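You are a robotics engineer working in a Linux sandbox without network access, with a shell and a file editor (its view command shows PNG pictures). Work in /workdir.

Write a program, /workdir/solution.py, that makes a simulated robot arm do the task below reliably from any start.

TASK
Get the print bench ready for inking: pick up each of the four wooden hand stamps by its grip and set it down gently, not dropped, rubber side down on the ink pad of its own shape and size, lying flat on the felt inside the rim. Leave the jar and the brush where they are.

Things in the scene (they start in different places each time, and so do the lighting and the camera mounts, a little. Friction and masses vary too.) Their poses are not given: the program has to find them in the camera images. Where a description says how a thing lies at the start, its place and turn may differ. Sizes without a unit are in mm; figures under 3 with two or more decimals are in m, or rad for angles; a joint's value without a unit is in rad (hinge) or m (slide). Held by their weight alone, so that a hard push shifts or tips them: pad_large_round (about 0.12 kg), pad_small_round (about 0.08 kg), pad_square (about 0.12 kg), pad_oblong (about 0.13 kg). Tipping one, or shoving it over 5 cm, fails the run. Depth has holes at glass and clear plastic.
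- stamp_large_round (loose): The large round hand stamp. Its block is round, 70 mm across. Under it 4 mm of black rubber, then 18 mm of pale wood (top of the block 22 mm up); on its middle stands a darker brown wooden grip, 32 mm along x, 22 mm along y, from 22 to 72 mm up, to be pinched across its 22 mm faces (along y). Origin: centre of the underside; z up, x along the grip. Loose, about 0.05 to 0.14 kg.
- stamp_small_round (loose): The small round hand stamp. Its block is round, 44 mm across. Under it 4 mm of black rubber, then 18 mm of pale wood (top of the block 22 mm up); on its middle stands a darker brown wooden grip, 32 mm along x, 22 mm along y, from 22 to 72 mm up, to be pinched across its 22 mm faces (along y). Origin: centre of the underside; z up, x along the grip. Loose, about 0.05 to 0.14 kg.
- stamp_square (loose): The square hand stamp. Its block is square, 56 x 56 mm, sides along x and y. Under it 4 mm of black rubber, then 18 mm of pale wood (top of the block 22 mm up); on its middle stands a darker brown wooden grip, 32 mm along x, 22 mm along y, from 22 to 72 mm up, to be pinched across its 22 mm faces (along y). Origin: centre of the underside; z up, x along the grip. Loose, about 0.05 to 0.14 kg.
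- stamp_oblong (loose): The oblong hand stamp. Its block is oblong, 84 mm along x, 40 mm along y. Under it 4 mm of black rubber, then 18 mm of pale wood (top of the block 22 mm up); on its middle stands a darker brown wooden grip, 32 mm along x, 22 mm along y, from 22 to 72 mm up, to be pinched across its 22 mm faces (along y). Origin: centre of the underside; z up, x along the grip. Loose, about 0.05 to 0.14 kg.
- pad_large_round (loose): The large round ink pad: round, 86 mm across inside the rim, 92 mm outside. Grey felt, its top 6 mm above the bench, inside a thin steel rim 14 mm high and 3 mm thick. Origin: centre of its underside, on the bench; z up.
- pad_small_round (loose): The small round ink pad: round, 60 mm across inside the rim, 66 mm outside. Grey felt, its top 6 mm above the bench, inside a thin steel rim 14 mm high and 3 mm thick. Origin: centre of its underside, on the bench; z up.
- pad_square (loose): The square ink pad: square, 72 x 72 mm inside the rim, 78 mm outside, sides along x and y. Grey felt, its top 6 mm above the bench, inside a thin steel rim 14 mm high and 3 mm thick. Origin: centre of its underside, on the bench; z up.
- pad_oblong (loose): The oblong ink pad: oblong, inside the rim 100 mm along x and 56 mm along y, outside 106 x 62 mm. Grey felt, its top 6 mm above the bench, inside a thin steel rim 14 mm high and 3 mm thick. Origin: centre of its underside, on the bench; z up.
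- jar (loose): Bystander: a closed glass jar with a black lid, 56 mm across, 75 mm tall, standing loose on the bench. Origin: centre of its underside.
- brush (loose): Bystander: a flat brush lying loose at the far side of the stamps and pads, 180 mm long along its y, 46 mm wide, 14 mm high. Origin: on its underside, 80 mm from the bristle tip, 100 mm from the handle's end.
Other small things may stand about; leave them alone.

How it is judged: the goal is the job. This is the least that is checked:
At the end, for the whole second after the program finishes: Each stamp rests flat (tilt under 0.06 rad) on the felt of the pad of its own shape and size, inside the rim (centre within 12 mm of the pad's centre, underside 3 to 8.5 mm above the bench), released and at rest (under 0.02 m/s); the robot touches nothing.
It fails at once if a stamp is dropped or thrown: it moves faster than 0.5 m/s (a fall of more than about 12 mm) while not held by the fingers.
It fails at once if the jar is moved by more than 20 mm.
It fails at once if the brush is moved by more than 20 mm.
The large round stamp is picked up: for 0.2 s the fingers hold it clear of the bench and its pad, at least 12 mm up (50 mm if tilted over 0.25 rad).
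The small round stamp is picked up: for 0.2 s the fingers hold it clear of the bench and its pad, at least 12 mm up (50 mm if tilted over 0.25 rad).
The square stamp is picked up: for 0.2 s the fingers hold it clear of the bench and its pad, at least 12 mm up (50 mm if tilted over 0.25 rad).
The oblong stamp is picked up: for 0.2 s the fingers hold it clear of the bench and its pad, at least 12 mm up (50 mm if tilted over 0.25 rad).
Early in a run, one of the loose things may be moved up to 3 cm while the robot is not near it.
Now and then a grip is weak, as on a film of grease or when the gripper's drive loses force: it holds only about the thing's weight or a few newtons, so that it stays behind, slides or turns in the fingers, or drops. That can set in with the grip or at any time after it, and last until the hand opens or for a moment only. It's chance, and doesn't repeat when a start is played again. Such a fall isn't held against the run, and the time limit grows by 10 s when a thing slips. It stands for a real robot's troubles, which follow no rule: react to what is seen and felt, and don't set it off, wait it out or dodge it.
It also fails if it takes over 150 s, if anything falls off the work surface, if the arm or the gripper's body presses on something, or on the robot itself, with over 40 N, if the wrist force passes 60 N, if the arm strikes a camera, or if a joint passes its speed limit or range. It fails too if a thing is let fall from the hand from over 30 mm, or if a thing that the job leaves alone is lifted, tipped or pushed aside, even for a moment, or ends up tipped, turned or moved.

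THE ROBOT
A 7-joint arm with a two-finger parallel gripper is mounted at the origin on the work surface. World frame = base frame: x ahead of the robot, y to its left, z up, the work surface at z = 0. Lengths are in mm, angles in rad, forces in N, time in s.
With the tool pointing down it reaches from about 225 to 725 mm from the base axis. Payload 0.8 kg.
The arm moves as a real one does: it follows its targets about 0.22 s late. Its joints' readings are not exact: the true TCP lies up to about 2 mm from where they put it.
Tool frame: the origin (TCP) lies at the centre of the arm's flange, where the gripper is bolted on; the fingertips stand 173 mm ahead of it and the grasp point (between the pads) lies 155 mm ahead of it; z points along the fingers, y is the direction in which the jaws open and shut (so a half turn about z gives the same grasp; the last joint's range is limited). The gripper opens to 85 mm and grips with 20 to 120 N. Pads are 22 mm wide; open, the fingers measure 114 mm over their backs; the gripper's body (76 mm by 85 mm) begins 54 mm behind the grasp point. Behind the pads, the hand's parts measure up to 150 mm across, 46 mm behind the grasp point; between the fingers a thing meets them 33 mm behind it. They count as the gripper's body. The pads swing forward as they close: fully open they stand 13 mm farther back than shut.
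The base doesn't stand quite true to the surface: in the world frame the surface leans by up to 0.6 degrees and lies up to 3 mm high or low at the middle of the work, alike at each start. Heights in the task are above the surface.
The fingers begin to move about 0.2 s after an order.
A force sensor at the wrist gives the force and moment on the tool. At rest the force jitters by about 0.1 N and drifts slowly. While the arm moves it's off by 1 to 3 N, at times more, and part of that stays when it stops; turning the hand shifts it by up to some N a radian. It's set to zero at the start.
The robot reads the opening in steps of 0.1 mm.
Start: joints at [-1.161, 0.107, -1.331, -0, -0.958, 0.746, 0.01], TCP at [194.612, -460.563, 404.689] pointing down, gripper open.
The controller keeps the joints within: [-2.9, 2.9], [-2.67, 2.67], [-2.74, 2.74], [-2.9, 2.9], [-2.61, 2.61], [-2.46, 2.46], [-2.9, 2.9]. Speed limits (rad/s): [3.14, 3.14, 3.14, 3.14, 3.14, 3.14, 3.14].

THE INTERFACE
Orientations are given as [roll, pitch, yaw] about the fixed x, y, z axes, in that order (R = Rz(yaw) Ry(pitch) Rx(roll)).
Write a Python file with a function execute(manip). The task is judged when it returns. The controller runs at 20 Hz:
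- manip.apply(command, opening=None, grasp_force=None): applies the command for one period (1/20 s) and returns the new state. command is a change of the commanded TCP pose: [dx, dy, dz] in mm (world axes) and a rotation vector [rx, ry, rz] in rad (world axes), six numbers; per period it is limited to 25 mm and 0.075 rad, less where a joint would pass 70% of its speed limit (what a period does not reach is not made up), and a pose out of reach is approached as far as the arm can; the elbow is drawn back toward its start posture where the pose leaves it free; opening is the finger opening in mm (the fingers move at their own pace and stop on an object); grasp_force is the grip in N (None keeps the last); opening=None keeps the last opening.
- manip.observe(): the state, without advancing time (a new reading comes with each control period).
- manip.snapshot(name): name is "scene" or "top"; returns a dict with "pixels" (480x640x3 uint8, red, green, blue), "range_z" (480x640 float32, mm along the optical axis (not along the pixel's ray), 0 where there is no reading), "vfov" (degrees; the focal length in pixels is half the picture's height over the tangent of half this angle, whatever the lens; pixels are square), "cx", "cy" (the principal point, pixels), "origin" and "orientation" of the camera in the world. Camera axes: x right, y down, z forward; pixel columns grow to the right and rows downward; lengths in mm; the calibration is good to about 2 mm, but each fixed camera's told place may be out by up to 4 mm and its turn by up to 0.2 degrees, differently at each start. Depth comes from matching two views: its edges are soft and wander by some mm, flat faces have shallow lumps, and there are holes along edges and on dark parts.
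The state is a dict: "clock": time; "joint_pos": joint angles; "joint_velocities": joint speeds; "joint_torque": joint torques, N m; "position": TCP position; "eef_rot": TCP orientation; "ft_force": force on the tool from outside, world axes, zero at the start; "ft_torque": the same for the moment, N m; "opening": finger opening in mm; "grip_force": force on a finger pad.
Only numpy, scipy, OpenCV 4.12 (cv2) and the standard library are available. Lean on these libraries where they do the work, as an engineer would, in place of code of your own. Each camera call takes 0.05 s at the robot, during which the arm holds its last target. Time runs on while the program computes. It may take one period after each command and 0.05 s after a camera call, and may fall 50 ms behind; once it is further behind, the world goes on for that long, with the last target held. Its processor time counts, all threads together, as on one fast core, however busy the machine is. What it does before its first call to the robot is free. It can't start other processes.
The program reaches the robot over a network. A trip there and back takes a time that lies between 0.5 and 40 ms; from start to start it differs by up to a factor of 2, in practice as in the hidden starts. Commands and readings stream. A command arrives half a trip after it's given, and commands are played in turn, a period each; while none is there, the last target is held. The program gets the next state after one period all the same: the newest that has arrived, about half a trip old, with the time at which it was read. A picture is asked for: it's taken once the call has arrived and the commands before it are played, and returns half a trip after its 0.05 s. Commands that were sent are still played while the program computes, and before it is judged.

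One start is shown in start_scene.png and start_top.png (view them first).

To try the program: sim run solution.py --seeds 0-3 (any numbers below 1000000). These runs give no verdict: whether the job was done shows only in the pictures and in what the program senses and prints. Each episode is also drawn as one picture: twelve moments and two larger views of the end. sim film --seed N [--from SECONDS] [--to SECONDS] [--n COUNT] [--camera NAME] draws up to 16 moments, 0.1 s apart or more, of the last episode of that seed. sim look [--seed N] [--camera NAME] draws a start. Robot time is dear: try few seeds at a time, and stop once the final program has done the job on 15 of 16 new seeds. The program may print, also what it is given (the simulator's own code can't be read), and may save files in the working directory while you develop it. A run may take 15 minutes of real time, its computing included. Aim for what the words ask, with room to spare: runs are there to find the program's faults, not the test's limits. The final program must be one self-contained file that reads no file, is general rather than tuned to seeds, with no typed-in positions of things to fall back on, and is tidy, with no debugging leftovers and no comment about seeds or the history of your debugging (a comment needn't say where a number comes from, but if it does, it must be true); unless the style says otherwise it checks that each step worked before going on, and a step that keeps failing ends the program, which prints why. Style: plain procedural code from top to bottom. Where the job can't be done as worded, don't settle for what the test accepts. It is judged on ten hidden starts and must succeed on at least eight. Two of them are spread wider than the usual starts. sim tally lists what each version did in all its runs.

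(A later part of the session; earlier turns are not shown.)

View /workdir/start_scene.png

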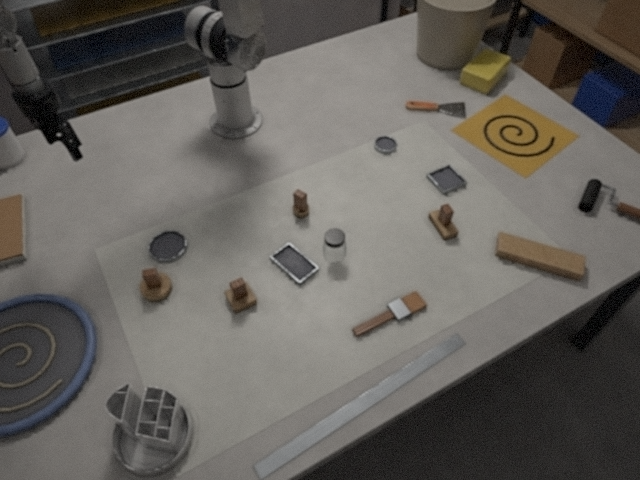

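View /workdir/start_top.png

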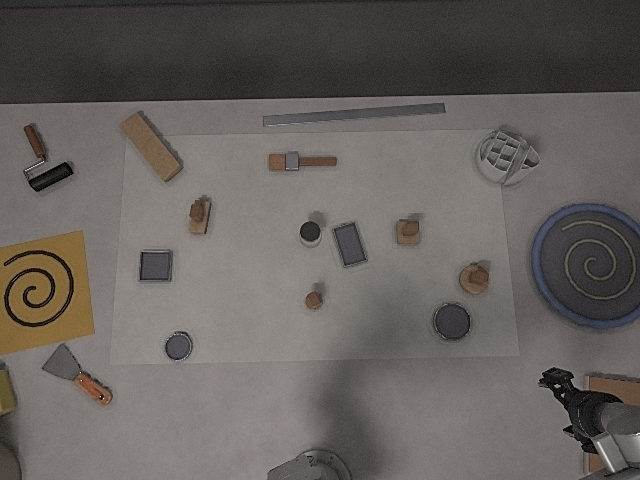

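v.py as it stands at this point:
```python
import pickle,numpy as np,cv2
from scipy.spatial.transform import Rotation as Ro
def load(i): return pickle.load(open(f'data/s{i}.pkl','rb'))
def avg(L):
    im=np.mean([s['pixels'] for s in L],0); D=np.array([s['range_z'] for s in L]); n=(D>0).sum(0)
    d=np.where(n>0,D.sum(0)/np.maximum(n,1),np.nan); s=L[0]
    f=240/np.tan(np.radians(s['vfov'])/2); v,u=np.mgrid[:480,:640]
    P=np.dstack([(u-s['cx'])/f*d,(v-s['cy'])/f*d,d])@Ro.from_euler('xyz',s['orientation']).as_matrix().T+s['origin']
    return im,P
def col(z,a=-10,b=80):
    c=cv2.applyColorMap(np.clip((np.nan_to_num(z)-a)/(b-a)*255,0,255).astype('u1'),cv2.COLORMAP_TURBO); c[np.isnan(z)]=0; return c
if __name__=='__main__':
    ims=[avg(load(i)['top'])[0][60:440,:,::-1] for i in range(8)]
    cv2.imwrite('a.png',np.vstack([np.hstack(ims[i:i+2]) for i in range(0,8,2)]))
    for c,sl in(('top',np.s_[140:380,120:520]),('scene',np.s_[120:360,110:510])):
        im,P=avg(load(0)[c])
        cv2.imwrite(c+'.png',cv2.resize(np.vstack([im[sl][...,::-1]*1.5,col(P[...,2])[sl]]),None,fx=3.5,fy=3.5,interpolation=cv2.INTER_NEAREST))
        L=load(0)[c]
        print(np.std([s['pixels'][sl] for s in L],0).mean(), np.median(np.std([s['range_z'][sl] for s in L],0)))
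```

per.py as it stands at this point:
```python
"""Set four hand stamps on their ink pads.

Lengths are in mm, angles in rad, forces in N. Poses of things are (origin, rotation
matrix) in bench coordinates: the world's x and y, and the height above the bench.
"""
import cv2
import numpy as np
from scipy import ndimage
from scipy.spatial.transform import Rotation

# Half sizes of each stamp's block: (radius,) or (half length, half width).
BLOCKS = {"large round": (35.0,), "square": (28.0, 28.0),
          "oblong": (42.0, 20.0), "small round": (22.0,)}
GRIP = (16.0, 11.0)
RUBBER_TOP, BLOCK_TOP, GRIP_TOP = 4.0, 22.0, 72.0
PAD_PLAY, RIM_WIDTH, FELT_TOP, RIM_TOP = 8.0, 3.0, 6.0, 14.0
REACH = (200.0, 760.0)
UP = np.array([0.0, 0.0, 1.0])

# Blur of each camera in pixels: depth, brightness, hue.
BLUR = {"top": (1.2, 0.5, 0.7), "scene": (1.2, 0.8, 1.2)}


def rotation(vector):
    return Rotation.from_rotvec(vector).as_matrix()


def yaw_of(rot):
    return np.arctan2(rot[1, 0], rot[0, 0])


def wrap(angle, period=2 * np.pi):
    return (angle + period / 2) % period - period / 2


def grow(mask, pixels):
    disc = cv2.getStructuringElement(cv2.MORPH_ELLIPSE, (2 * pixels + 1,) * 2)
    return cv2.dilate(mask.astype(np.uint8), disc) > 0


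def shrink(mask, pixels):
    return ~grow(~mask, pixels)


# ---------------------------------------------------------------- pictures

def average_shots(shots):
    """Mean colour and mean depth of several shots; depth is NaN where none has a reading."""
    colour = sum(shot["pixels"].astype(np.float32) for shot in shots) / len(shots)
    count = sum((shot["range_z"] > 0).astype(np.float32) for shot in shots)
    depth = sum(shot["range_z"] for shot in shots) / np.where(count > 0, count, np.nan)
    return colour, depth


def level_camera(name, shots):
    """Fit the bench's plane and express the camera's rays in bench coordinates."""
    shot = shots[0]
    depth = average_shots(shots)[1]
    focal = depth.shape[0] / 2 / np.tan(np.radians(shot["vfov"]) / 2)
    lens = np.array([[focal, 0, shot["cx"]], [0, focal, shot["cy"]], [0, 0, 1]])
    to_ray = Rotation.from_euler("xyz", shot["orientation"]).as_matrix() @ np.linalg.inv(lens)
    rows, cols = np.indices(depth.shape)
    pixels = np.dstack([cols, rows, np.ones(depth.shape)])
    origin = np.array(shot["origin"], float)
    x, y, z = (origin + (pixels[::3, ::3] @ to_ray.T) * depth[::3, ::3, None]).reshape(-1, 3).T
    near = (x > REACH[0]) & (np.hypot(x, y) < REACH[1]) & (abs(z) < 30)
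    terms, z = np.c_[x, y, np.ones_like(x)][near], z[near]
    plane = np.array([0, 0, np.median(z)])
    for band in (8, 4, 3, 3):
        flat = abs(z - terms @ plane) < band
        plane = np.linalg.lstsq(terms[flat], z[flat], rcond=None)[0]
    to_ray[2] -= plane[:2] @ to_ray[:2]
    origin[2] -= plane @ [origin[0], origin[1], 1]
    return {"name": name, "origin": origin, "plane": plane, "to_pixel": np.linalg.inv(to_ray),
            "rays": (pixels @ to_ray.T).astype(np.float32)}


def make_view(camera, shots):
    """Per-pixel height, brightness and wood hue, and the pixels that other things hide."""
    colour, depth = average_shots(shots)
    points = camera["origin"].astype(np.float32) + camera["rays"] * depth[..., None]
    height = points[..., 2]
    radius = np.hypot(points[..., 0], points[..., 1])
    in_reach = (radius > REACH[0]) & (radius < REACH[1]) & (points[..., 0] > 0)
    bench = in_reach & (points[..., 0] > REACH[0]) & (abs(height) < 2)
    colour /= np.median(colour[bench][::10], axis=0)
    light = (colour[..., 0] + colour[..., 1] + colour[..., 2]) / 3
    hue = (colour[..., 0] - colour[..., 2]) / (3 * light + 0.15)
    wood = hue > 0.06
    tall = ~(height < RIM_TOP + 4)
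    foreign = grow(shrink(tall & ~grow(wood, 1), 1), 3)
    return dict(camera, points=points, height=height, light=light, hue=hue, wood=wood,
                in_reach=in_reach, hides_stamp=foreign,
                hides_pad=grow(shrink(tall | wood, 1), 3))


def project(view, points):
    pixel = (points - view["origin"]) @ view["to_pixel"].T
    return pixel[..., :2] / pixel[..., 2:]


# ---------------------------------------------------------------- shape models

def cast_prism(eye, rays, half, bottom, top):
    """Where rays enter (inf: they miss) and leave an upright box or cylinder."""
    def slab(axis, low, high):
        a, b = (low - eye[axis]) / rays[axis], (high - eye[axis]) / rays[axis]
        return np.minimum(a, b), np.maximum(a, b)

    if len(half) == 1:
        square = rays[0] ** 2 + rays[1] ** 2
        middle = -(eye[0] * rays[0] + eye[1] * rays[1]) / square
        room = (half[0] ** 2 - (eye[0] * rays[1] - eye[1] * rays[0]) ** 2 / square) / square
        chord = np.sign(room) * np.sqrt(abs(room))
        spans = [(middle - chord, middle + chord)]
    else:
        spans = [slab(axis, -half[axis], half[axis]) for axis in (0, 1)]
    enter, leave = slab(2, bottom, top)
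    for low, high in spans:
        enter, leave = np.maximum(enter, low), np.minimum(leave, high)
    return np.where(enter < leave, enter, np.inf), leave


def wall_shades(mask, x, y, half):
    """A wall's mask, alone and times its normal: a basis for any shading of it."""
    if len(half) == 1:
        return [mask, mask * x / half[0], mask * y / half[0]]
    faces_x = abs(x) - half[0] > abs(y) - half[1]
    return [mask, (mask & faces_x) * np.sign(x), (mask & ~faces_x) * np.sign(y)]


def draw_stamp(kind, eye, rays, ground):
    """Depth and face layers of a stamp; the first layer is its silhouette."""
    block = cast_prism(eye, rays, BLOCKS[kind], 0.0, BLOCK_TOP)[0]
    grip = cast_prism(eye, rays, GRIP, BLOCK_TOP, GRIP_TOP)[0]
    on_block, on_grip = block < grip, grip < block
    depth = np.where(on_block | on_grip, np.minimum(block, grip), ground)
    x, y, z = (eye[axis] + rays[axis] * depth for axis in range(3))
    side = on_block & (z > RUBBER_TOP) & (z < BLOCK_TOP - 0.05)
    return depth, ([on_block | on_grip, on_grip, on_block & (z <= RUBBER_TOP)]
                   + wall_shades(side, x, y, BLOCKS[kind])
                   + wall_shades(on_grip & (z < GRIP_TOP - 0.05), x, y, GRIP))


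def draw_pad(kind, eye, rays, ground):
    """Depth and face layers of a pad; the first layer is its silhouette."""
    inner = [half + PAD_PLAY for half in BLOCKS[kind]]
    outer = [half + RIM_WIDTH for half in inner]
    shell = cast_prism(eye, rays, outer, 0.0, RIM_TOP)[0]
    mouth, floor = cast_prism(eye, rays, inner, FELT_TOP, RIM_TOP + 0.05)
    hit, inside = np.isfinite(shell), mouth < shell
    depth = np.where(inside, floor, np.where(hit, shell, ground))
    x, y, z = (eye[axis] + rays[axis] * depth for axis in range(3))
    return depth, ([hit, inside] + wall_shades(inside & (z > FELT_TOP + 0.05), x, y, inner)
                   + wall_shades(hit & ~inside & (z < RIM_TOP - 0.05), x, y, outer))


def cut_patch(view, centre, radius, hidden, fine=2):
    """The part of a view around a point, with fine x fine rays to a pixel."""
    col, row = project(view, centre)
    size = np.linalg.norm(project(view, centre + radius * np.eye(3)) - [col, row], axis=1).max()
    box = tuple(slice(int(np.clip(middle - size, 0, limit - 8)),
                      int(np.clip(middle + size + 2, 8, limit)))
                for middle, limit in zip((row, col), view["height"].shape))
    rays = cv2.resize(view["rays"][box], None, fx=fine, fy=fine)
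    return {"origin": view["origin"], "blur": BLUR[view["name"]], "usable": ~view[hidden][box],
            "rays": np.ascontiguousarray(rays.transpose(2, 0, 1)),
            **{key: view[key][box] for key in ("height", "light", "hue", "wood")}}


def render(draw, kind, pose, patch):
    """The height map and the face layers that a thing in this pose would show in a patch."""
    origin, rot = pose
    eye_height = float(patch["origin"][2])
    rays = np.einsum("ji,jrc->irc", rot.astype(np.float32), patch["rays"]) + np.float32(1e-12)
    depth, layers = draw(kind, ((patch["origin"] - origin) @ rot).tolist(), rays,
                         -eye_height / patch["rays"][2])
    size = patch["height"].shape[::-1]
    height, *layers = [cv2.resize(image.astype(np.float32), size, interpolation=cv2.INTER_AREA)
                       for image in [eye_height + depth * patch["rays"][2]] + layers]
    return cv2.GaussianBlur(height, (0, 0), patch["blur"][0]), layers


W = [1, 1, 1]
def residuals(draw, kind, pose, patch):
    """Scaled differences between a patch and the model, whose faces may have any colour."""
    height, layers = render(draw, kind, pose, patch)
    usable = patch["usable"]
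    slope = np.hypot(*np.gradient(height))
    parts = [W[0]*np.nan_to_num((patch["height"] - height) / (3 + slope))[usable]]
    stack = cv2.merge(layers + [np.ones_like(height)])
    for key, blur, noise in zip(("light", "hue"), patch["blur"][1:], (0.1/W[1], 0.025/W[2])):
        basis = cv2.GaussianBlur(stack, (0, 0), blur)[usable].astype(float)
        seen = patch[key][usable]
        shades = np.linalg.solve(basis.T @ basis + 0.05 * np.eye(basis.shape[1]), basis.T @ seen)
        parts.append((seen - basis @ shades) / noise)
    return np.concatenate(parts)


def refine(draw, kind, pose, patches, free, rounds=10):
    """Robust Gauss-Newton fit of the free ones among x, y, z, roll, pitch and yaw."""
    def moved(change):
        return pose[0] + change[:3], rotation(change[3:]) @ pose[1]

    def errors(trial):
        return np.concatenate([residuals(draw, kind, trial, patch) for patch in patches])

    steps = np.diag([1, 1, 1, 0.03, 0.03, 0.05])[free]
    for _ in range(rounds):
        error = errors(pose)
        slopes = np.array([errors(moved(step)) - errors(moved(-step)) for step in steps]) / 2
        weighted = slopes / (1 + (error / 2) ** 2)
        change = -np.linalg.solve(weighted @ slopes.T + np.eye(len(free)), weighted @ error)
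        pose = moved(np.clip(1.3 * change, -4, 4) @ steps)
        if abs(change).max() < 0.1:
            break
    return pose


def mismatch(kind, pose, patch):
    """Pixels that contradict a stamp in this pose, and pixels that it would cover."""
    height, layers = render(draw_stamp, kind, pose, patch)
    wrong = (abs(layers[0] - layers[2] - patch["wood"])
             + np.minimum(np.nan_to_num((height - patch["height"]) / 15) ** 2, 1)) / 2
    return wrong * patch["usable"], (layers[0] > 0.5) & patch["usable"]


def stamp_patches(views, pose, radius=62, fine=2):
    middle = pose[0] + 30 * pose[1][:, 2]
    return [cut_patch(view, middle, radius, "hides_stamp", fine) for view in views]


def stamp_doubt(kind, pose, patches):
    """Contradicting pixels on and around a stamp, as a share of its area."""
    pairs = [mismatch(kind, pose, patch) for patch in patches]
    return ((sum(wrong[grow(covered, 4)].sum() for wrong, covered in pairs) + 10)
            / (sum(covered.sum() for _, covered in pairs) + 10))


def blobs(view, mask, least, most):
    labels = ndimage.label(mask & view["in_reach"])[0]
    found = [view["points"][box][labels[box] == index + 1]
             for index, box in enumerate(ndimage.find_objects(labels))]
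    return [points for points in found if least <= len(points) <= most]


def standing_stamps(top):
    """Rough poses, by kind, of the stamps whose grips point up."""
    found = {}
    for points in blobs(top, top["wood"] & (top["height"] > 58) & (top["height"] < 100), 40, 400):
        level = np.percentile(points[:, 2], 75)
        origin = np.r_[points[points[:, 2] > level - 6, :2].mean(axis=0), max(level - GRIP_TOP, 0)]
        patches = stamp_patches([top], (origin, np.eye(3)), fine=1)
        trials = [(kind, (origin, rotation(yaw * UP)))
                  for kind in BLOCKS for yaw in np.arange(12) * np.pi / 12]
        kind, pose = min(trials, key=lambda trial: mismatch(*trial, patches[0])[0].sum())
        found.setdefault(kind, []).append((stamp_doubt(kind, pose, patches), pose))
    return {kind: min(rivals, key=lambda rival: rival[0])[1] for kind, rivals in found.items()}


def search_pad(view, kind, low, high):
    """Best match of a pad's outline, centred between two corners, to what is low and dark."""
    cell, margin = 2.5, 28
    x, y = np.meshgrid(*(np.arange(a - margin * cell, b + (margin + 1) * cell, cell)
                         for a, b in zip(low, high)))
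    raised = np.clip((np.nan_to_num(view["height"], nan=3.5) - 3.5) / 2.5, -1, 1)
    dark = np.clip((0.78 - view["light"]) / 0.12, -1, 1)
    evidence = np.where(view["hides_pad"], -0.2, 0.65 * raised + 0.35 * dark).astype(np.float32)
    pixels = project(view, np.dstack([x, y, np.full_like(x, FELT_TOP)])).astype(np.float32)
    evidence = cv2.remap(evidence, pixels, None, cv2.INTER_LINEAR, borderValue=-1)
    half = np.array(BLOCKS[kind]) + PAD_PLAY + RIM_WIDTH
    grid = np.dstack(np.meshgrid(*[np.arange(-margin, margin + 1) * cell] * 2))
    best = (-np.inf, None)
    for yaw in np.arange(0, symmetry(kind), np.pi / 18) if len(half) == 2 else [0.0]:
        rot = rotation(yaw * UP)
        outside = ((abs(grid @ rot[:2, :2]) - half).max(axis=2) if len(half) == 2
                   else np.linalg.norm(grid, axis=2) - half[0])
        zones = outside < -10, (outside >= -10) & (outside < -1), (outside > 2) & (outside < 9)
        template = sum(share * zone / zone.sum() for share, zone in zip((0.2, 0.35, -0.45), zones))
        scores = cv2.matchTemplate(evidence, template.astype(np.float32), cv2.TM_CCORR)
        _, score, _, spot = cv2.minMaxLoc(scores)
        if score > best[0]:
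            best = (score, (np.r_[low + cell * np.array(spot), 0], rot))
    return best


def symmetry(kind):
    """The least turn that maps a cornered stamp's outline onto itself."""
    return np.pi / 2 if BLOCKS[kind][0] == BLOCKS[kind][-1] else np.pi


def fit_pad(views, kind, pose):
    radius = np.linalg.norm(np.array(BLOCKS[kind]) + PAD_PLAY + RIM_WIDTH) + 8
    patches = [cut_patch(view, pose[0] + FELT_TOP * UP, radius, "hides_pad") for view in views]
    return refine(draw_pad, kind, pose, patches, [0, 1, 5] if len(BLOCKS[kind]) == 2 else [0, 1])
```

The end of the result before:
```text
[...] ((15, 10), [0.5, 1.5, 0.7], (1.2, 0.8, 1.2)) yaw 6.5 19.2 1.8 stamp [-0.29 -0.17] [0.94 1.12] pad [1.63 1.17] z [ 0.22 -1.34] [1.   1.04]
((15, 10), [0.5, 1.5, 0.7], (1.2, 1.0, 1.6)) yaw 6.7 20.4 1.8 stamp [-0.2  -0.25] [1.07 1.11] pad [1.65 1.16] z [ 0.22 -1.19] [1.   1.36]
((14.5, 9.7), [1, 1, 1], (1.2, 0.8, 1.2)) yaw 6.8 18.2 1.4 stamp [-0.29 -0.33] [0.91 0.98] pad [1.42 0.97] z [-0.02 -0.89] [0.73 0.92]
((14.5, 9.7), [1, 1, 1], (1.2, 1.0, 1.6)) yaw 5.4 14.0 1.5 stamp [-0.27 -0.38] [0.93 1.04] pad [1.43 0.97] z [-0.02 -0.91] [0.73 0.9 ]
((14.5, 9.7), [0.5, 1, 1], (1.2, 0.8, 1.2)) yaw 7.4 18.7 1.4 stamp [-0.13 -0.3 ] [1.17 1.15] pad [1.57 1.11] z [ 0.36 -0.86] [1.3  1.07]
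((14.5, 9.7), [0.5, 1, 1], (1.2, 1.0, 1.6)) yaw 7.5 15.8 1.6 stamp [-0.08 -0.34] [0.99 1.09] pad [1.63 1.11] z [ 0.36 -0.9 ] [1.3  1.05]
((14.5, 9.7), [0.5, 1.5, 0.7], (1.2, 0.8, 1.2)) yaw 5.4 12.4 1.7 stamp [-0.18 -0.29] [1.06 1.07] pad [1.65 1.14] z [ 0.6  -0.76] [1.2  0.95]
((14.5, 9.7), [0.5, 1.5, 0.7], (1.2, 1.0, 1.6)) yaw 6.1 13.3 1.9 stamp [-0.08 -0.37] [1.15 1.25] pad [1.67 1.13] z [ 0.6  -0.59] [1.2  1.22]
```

```bash
cd /workdir; python3 - <<'E'
s=open('per.py').read()
s=s.replace('GRIP = (16.0, 11.0)','GRIP = (14.5, 9.7)  # the sharp box that best matches the grip\'s rounded outline')
s=s.replace('(1.2, 0.8, 1.2)','(1.2, 1.0, 1.6)').replace('W = [1, 1, 1]\n','').replace('W[0]*','').replace('(0.1/W[1], 0.025/W[2])','(0.1, 0.025)')
s=s.replace('''"""Robust Gauss-Newton fit of the free ones among x, y, z, roll, pitch and yaw."""''','''"""Robust Gauss-Newton fit; free picks among x, y, z and turns about the thing's axes."""''').replace('rotation(change[3:]) @ pose[1]','pose[1] @ rotation(change[3:])')
open('per.py','w').write(s)
E
cat > mot.py <<'E'


# ---------------------------------------------------------------- motion
GRASP_POINT = 155.0
PERIOD = 0.05
DOWN = np.diag([1.0, -1.0, -1.0])

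def hand_pose(robot):
    state = robot["manip"].observe()
    rot = Rotation.from_euler("xyz", state["eef_rot"]).as_matrix()
    point = state["position"] + GRASP_POINT * rot[:, 2]
    return point - UP * (robot["plane"] @ [point[0], point[1], 1]), rot

def command(robot, point, rot):
    old_point, old_rot = robot["target"]
    shift = point - old_point
    shift += UP * (robot["plane"][:2] @ shift[:2]) - GRASP_POINT * (rot[:, 2] - old_rot[:, 2])
    robot["target"] = (point, rot)
    return robot["manip"].apply(np.r_[shift, Rotation.from_matrix(rot @ old_rot.T).as_rotvec()])

def wait(robot, seconds, opening=None):
    for _ in range(round(seconds / PERIOD)):
        state = robot["manip"].apply(np.zeros(6), opening, 60)
    return state

def route(start, goal, share, bulge=0.0):
    a, b = ([np.hypot(p[0], p[1]), np.arctan2(p[1], p[0]), p[2]] for p in (start, goal))
    radius, bearing, height = (np.outer(1 - share, a) + np.outer(share, b)).T
    radius += bulge * np.sin(np.pi * share)
    return np.c_[radius * np.cos(bearing), radius * np.sin(bearing), height]

def move(robot, point, rot, speed, bulge=0.0):
    start, start_rot = robot["target"]
    turn = Rotation.from_matrix(rot @ start_rot.T).as_rotvec()
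    length = np.linalg.norm(np.diff(route(start, point, np.linspace(0, 1, 21), bulge), axis=0), axis=1).max()*20
    seconds = max(np.pi / 2 * max(length / speed, np.linalg.norm(turn) / 1.2), np.sqrt(5 * length / 800))
    count = int(seconds / PERIOD) + 1
    shares = (1 - np.cos(np.pi * np.arange(1, count + 1) / count)) / 2
    for share, waypoint in zip(shares, route(start, point, shares, bulge)):
        command(robot, waypoint, rotation(share * turn) @ start_rot)

def settle(robot):
    goal = robot["target"]
    for _ in range(4):
        wait(robot, 0.45)
        robot["target"] = hand_pose(robot)
        e=goal[0]-robot["target"][0]; r=Rotation.from_matrix(goal[1] @ robot["target"][1].T).as_rotvec()
        print('   settle',e.round(2),r.round(3))
        if np.linalg.norm(e)<0.7 and np.linalg.norm(r)<0.006: break
        move(robot,*goal,100)

def execute(manip):
    shots={c:[manip.snapshot(c) for _ in range(5)] for c in BLUR}
    C=[level_camera(c,shots[c]) for c in BLUR]; V=[make_view(c,shots[c['name']]) for c in C]
    robot={'manip':manip,'plane':C[0]['plane']}; robot['target']=hand_pose(robot)
    S=standing_stamps(V[0])
    for k in ('square','small round'):
        p=refine(draw_stamp,k,S[k],stamp_patches(V[:1],S[k]),[0,1,2,5])
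        pad=fit_pad(V[1:],k,search_pad(V[0],k,np.array([50,-740]),np.array([740,740]))[1])
        b=np.arctan2(p[0][1],p[0][0]); y=b+wrap(yaw_of(p[1])-b,np.pi); R=rotation(y*UP)@DOWN
        wait(robot,.05,50)
        move(robot,np.r_[p[0][:2],130],R,400); settle(robot)
        move(robot,np.r_[p[0][:2],57],R,100); settle(robot)
        s=wait(robot,1.2,0); print(k,s['opening'],s['grip_force'],s['clock'])
        g=hand_pose(robot)[0][2]
        move(robot,np.r_[p[0][:2],155],R,150); wait(robot,.6)
        if k=='square': y+=wrap(yaw_of(pad[1])-y,np.pi/2)
        R=rotation(y*UP)@DOWN
        move(robot,np.r_[pad[0][:2],155],R,250)
        for z in (55,30):
            move(robot,np.r_[pad[0][:2],g+z],R,150); settle(robot)
            v=make_view(C[1],[manip.snapshot('scene') for _ in range(4)]); manip.snapshot('top')
            h=hand_pose(robot); e=(h[0]-g*UP,h[1]@DOWN); P=stamp_patches([v],e)
            q=refine(draw_stamp,k,e,P,[0,1,2,4]); print(' seen',(q[0]-e[0]).round(1),Rotation.from_matrix(e[1].T@q[1]).as_rotvec().round(3),stamp_doubt(k,q,P))
        move(robot,np.r_[(h[0]+pad[0]-q[0])[:2],g+22],R,50); s=wait(robot,.4); f0=s['ft_force'][2]
        while robot['target'][0][2]>g-3:
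            s=command(robot,robot['target'][0]-.4*UP,R)
            if s['ft_force'][2]-f0>4: break
        print(' contact',hand_pose(robot)[0][2]-g,s['clock'])
        command(robot,np.r_[robot['target'][0][:2],hand_pose(robot)[0][2]],R)
        wait(robot,.4); wait(robot,.9,50)
        move(robot,np.r_[pad[0][:2],140],R,150)
E
cat > wrap.py <<'E'


_execute = execute
def execute(manip):
    import pickle
    class M:
        log=[]; shots=[]
        def apply(s,c,opening=None,grasp_force=None):
            r=manip.apply(c,opening,grasp_force); s.log.append((c,r)); return r
        def observe(s): return manip.observe()
        def snapshot(s,n):
            r=manip.snapshot(n); s.shots.append((n,manip.observe(),r)); return r
    m=M()
    try: _execute(m)
    finally:
        k=int(m.shots[0][2]['origin'][0]*1e4); print('log',k)
        pickle.dump((m.log,m.shots),open(f'data/r{k}.pkl','wb'))
E
cat per.py mot.py wrap.py > dev.py; sim run dev.py --seeds 0
```

```text
seed 0: ran (40.86 s, 0.38 s of it while the program computed)
  peaks (forces smoothed over 0.04 s; joint_speed as a share of its limit): {'wrist_N': 5.83, 'joint_speed': 0.23}
  printed:
       settle [-2.84  1.74 -5.82] [-0.01   0.011  0.001]
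       settle [ 0.14 -0.57 -0.22] [-0.     0.001 -0.001]
       settle [-0.1  -0.21 -0.24] [-0.  0. -0.]
    square 21.172 61.08537554740906 9.5917
       settle [ 0.1   0.06 -0.21] [-0. -0.  0.]
     seen [-4.8  0.4 -1.4] [0.    0.003 0.   ] 0.2695313141125591
       settle [0.04 0.08 0.18] [-0. -0.  0.]
     seen [-2.3 -0.7 -3.6] [ 0.    -0.015  0.   ] 0.302444833223937
     contact 6.321468204210667 18.2667
       settle [-0.26 -0.49  0.55] [-0.001 -0.    -0.002]
       settle [0.19 0.2  0.18] [-0.     0.001  0.001]
       settle [ 0.04  0.31 -0.59] [ 0.001 -0.     0.   ]
    small round 21.038 58.79465460777283 27.2167
       settle [-0.09 -0.26 -0.37] [-0.001  0.    -0.   ]
     seen [ 3.3  2.8 -6.1] [-0.    -0.412 -0.   ] 0.7014126646752451
       settle [0.08 0.13 0.21] [ 0. -0. -0.]
     seen [ 2.7  5.3 -6.4] [ 0.    -0.378 -0.   ] 0.6241376883618772
     contact 5.1241320228257266 37.3083
    log 3108875
seed 0 drawn, picture: /workdir/pics/film_9_0.png
1 run
```

```bash
cd /workdir; cat > t4.py <<'E'
import pickle
from per import *
from v import col
np.set_printoptions(precision=2,suppress=True,linewidth=200)
log,shots=pickle.load(open('data/r3108875.pkl','rb'))
for c,s in log:
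    t=s['clock']
    if 8.4<t<9.5 or 17.9<t<19.4 or (9.5<t<17.9 and round(t*20)%8==0): print('%.2f'%t,c[2].round(2),s['position'],s['ft_force'],s['ft_torque'],s['opening'],round(s['grip_force']),s['joint_pos'])
C=level_camera('scene',[x[2] for x in shots[5:10]]);rows=[]
for j in range(4):
    sh=shots[10+5*j:15+5*j]; v=make_view(C,[x[2] for x in sh[:4]]); u,w=project(v,sh[0][1]['position']-170*UP).astype(int); b=np.s_[w-45:w+45,u-45:u+45]
    im=average_shots([x[2] for x in sh[:4]])[0][b][...,::-1]*1.5
    rows.append(np.hstack([cv2.resize(x.astype('f4'),(300,300),interpolation=0) for x in(im,col(v['height'][b],-10,150),col(v['hue'][b],-.05,.25),im*~v['hides_stamp'][b][...,None],sh[4][2]['pixels'][:,80:560,::-1])]))
cv2.imwrite('a.png',np.vstack(rows))
E
python3 t4.py
```

View /workdir/a.png

View /workdir/pics/film_9_0.png

```text
8.44 0.0 [580.19 375.07 215.62] [-0.86 -0.36  0.16] [0.   0.01 0.  ] 49.982 0 [ 0.58  0.81 -0.89 -0.   -0.63  0.81 -0.21]
8.49 0.0 [580.22 375.07 215.55] [-0.37 -0.53  0.06] [-0.01  0.02  0.01] 49.982 0 [ 0.58  0.81 -0.89 -0.   -0.63  0.81 -0.21]
8.54 0.0 [580.26 375.06 215.49] [-0.4  -0.41  0.25] [-0.01  0.01  0.  ] 49.982 0 [ 0.58  0.81 -0.89 -0.   -0.63  0.81 -0.21]
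8.59 0.0 [580.28 375.07 215.43] [-0.54 -0.41  0.12] [-0.    0.02  0.  ] 49.982 0 [ 0.58  0.81 -0.89 -0.   -0.63  0.81 -0.21]
8.64 0.0 [580.29 375.08 215.38] [-0.73 -0.57 -0.  ] [-0.01  0.02  0.  ] 44.086 0 [ 0.58  0.81 -0.89 -0.   -0.63  0.81 -0.21]
8.69 0.0 [580.29 375.08 215.32] [-0.62 -0.39  0.15] [ 0.    0.01 -0.  ] 36.716 0 [ 0.58  0.81 -0.89 -0.   -0.63  0.81 -0.21]
8.74 0.0 [580.23 375.04 215.24] [-0.52 -0.57  0.21] [0.02 0.01 0.01] 29.212000000000003 0 [ 0.58  0.81 -0.89 -0.   -0.63  0.81 -0.21]
8.79 0.0 [579.87 375.29 215.32] [-2.6   1.92  0.13] [ 0.21  0.24 -0.01] 21.842 9 [ 0.58  0.81 -0.89  0.   -0.63  0.81 -0.21]
8.84 0.0 [579.95 375.27 215.21] [-1.36  0.88  0.92] [-0.06 -0.01  0.  ] 21.172 61 [ 0.58  0.81 -0.89 -0.   -0.63  0.81 -0.21]
8.89 0.0 [580.17 374.84 215.25] [-0.13 -1.18 -0.44] [-0.06 -0.04 -0.01] 21.172 61 [ 0.58  0.81 -0.89 -0.   -0.63  0.81 -0.21]
8.94 0.0 [580.28 374.64 215.24] [-0.65 -0.28  0.12] [0.06 0.05 0.01] 21.172 61 [ 0.58  0.81 -0.89 -0.   -0.63  0.81 -0.21]
8.99 0.0 [580.23 374.7  215.2 ] [-0.4  -0.65  0.88] [-0.1  -0.06  0.02] 21.172 61 [ 0.58  0.81 -0.89 -0.   -0.63  0.81 -0.21]
9.04 0.0 [580.21 374.72 215.21] [-0.32 -0.7   0.95] [-0.09 -0.06  0.01] 21.172 61 [ 0.58  0.81 -0.89 -0.   -0.63  0.81 -0.21]
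9.09 0.0 [580.25 374.65 215.21] [-0.78 -0.2   1.06] [0.01 0.   0.02] 21.172 61 [ 0.58  0.81 -0.89 -0.   -0.63  0.81 -0.21]
9.14 0.0 [580.2  374.71 215.21] [-0.35 -0.37  1.33] [-0.08 -0.06  0.01] 21.172 61 [ 0.58  0.81 -0.89 -0.   -0.63  0.81 -0.21]
9.19 0.0 [580.2 374.7 215.2] [-0.46 -0.79  1.34] [-0.08 -0.07  0.01] 21.172 61 [ 0.58  0.81 -0.89 -0.   -0.63  0.81 -0.21]
9.24 0.0 [580.23 374.65 215.21] [-0.58 -0.29  1.38] [-0.   -0.03  0.02] 21.172 61 [ 0.58  0.81 -0.89 -0.   -0.63  0.81 -0.21]
9.29 0.0 [580.19 374.7  215.2 ] [-0.06 -0.56  1.32] [-0.07 -0.09  0.02] 21.172 61 [ 0.58  0.81 -0.89 -0.   -0.63  0.81 -0.21]
9.34 0.0 [580.2  374.69 215.2 ] [-0.13 -0.4   1.58] [-0.04 -0.08  0.02] 21.172 61 [ 0.58  0.81 -0.89 -0.   -0.63  0.81 -0.21]
9.39 0.0 [580.21 374.66 215.21] [-0.49 -0.03  1.77] [-0.   -0.07  0.02] 21.172 61 [ 0.58  0.81 -0.89 -0.   -0.63  0.81 -0.21]
9.44 0.0 [580.19 374.7  215.19] [-0.31 -0.38  2.26] [-0.06 -0.12  0.02] 21.172 61 [ 0.58  0.81 -0.89 -0.   -0.63  0.81 -0.21]
9.49 0.0 [580.19 374.69 215.19] [-0.26 -0.45  1.89] [-0.04 -0.11  0.01] 21.172 61 [ 0.58  0.81 -0.89 -0.   -0.63  0.81 -0.21]
9.59 0.0 [580.18 374.7  215.19] [-0.02 -0.38  2.04] [-0.05 -0.14  0.02] 21.172 61 [ 0.58  0.81 -0.89 -0.   -0.63  0.81 -0.21]
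9.99 6.58 [578.91 374.   220.6 ] [-1.23  0.24 -2.09] [-0.01  0.04 -0.  ] 21.172 61 [ 0.58  0.81 -0.88 -0.   -0.64  0.82 -0.21]
10.39 5.36 [580.25 374.93 273.7 ] [-0.43 -0.13 -1.18] [-0.    0.01  0.  ] 21.172 61 [ 0.58  0.77 -0.83 -0.   -0.66  0.89 -0.21]
10.79 0.0 [580.12 374.79 309.54] [-0.98 -0.9  -0.32] [-0.01  0.02  0.02] 21.172 61 [ 0.58  0.75 -0.77 -0.   -0.67  0.94 -0.21]
11.19 0.0 [579.63 374.58 312.34] [-0.69 -0.33 -0.78] [0.   0.02 0.01] 21.172 61 [ 0.58  0.75 -0.77  0.   -0.68  0.95 -0.21]
11.59 0.02 [581.7  369.15 314.64] [-0.65  0.42 -0.13] [0.05 0.01 0.01] 21.172 61 [ 0.57  0.74 -0.78  0.   -0.67  0.95 -0.21]
11.99 0.03 [592.11 314.03 313.83] [-0.29 -0.02 -0.64] [ 0.02  0.02 -0.  ] 21.172 61 [ 0.5   0.67 -0.87  0.   -0.7   0.9  -0.2 ]
12.39 0.03 [598.88 226.87 314.84] [-0.96  0.28 -1.28] [-0.01  0.01  0.  ] 21.172 61 [ 0.37  0.57 -1.    0.   -0.74  0.83 -0.19]
12.79 0.01 [594.44 153.93 314.45] [-0.98 -0.14 -0.83] [-0.03  0.01 -0.  ] 21.172 61 [ 0.26  0.48 -1.11 -0.   -0.77  0.78 -0.17]
13.19 -5.91 [590.8  128.98 311.36] [-0.16 -0.02 -0.  ] [-0.   -0.    0.01] 21.172 61 [ 0.22  0.46 -1.15  0.   -0.78  0.75 -0.17]
13.59 0.0 [589.81 127.07 276.18] [-0.4  -0.33 -1.52] [-0.01  0.02  0.01] 21.172 61 [ 0.22  0.48 -1.19  0.   -0.77  0.71 -0.17]
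14.41 -4.82 [590.53 126.96 269.56] [-0.49 -0.29 -0.06] [-0.    0.01  0.  ] 21.172 61 [ 0.22  0.48 -1.2   0.   -0.76  0.69 -0.17]
14.81 0.0 [590.07 126.86 246.91] [-0.24 -0.04 -0.59] [0.   0.03 0.01] 21.172 61 [ 0.22  0.51 -1.23  0.   -0.75  0.66 -0.17]
15.62 -0.52 [591.21 127.   242.32] [ 0.24 -0.42 -0.06] [0.   0.   0.01] 21.172 61 [ 0.22  0.51 -1.23 -0.   -0.74  0.66 -0.17]
16.02 0.0 [592.24 127.49 236.92] [-0.67 -0.09 -0.62] [ 0.02  0.02 -0.  ] 21.172 61 [ 0.22  0.52 -1.23 -0.   -0.74  0.65 -0.17]
16.42 -0.4 [592.68 127.75 235.72] [-0.6  -0.63 -0.48] [-0.    0.02  0.  ] 21.172 61 [ 0.22  0.52 -1.23 -0.   -0.74  0.65 -0.17]
16.82 -0.4 [593.38 127.9  233.68] [-0.25 -0.09 -0.59] [ 0.01 -0.01  0.01] 21.172 61 [ 0.22  0.53 -1.23 -0.   -0.74  0.65 -0.17]
17.22 -0.4 [592.78 127.77 229.55] [-0.44 -0.29 -0.73] [-0.01  0.02 -0.01] 21.172 61 [ 0.22  0.53 -1.23 -0.   -0.74  0.64 -0.17]
17.62 -0.4 [592.71 127.75 226.25] [-0.53 -0.27 -0.94] [-0.    0.02  0.02] 21.172 61 [ 0.22  0.53 -1.24 -0.   -0.73  0.64 -0.17]
17.92 -0.4 [592.71 127.75 223.84] [-0.53  0.   -0.53] [-0.01  0.02  0.01] 21.172 61 [ 0.22  0.54 -1.24 -0.   -0.73  0.63 -0.17]
17.97 -0.4 [592.7  127.75 223.44] [-0.59 -0.23 -0.48] [0.01 0.01 0.01] 21.172 61 [ 0.22  0.54 -1.24 -0.   -0.73  0.63 -0.17]
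18.02 -0.4 [592.71 127.75 223.04] [-0.81 -0.12 -0.78] [ 0.01  0.01 -0.  ] 21.172 61 [ 0.22  0.54 -1.24 -0.   -0.73  0.63 -0.17]
18.07 -0.4 [592.71 127.75 222.64] [-0.49  0.17 -0.22] [0.01 0.02 0.02] 21.172 61 [ 0.22  0.54 -1.24 -0.   -0.73  0.63 -0.17]
18.12 -0.4 [592.71 127.75 222.27] [-0.57  0.03  2.1 ] [-0.02  0.03  0.01] 21.172 61 [ 0.22  0.54 -1.24 -0.   -0.73  0.63 -0.17]
18.17 -0.4 [592.75 127.77 222.3 ] [-0.47 -0.    0.51] [-0.03  0.07 -0.01] 21.172 61 [ 0.22  0.54 -1.24 -0.   -0.73  0.63 -0.17]
18.22 -0.4 [592.78 127.77 222.27] [-1.15 -0.36  2.21] [-0.05  0.15 -0.  ] 21.172 61 [ 0.22  0.54 -1.24 -0.   -0.73  0.63 -0.17]
18.27 -0.4 [592.78 127.79 222.25] [-1.63 -0.09  3.43] [-0.1   0.25 -0.01] 21.172 61 [ 0.22  0.54 -1.24 -0.   -0.73  0.63 -0.17]
18.32 2.32 [592.79 127.8  222.23] [-1.93 -0.54  4.9 ] [-0.12  0.33 -0.02] 21.172 61 [ 0.22  0.54 -1.24 -0.   -0.73  0.63 -0.17]
18.37 0.0 [592.79 127.82 222.21] [-2.37 -0.42  5.66] [-0.15  0.37 -0.02] 21.172 62 [ 0.22  0.54 -1.24 -0.   -0.73  0.63 -0.17]
18.42 0.0 [592.79 127.82 222.21] [-2.23 -0.33  5.48] [-0.15  0.39 -0.  ] 21.172 62 [ 0.22  0.54 -1.24 -0.   -0.73  0.63 -0.17]
18.47 0.0 [592.79 127.81 222.21] [-2.19 -0.44  5.36] [-0.13  0.38 -0.02] 21.172 62 [ 0.22  0.54 -1.24 -0.   -0.73  0.63 -0.17]
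18.52 0.0 [592.79 127.82 222.22] [-2.18 -0.39  5.69] [-0.16  0.39 -0.02] 21.172 62 [ 0.22  0.54 -1.24 -0.   -0.73  0.63 -0.17]
18.57 0.0 [592.79 127.81 222.21] [-2.31 -0.25  5.7 ] [-0.12  0.38 -0.02] 21.172 62 [ 0.22  0.54 -1.24 -0.   -0.73  0.63 -0.17]
18.62 0.0 [592.79 127.81 222.21] [-2.42 -0.45  5.8 ] [-0.14  0.38 -0.02] 21.172 62 [ 0.22  0.54 -1.24 -0.   -0.73  0.63 -0.17]
18.67 0.0 [592.79 127.81 222.21] [-2.48 -0.35  5.61] [-0.14  0.38 -0.02] 21.172 62 [ 0.22  0.54 -1.24 -0.   -0.73  0.63 -0.17]
18.72 0.0 [592.79 127.81 222.21] [-2.3  -0.32  5.71] [-0.12  0.38 -0.01] 21.172 62 [ 0.22  0.54 -1.24 -0.   -0.73  0.63 -0.17]
18.77 0.0 [592.79 127.82 222.22] [-2.43 -0.33  5.53] [-0.14  0.39 -0.02] 21.172 62 [ 0.22  0.54 -1.24 -0.   -0.73  0.63 -0.17]
18.82 0.0 [592.79 127.81 222.21] [-2.34 -0.19  5.63] [-0.13  0.4  -0.03] 21.172 62 [ 0.22  0.54 -1.24 -0.   -0.73  0.63 -0.17]
18.87 0.0 [592.79 127.81 222.22] [-2.11 -0.36  5.72] [-0.12  0.38 -0.01] 21.172 62 [ 0.22  0.54 -1.24 -0.   -0.73  0.63 -0.17]
18.92 0.0 [592.78 127.82 222.21] [-2.4  -0.22  5.45] [-0.14  0.38 -0.01] 21.172 62 [ 0.22  0.54 -1.24 -0.   -0.73  0.63 -0.17]
18.97 0.0 [593.24 127.89 221.33] [0.13 0.29 0.09] [ 0.02 -0.04  0.  ] 27.068 0 [ 0.22  0.54 -1.24 -0.   -0.73  0.63 -0.17]
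19.02 0.0 [592.58 127.68 220.32] [-1.04 -0.82 -0.54] [0.   0.06 0.01] 34.438 0 [ 0.22  0.54 -1.24 -0.   -0.73  0.63 -0.17]
19.07 0.0 [592.7  127.71 220.31] [-0.9  -0.41 -0.31] [-0.02  0.03  0.  ] 41.808 0 [ 0.22  0.54 -1.24 -0.   -0.73  0.63 -0.17]
19.12 0.0 [593.07 127.86 220.9 ] [-0.    0.01  0.62] [ 0.01 -0.03  0.01] 48.910000000000004 0 [ 0.22  0.54 -1.24 -0.   -0.73  0.63 -0.17]
19.17 0.0 [592.92 127.82 221.04] [-0.52 -0.09  0.41] [-0.    0.05  0.01] 49.982 0 [ 0.22  0.54 -1.24 -0.   -0.73  0.63 -0.17]
19.22 0.0 [592.94 127.78 220.53] [-0.19  0.19  0.22] [ 0.01 -0.02  0.01] 49.982 0 [ 0.22  0.54 -1.24 -0.   -0.73  0.63 -0.17]
19.27 0.0 [592.53 127.68 220.25] [-1.1  -0.26 -0.37] [-0.02  0.05  0.01] 49.982 0 [ 0.22  0.54 -1.24 -0.   -0.73  0.63 -0.17]
19.32 0.0 [592.7  127.76 220.56] [-0.56 -0.28 -0.21] [-0.    0.    0.01] 49.982 0 [ 0.22  0.54 -1.24 -0.   -0.73  0.63 -0.17]
19.37 0.0 [592.83 127.8  220.9 ] [-0.71 -0.33  0.1 ] [0.   0.01 0.01] 49.982 0 [ 0.22  0.54 -1.24 -0.   -0.73  0.63 -0.17]
[ WARN:0@0.371] global loadsave.cpp:1063 imwrite_ Unsupported depth image for selected encoder is fallbacked to CV_8U.
```

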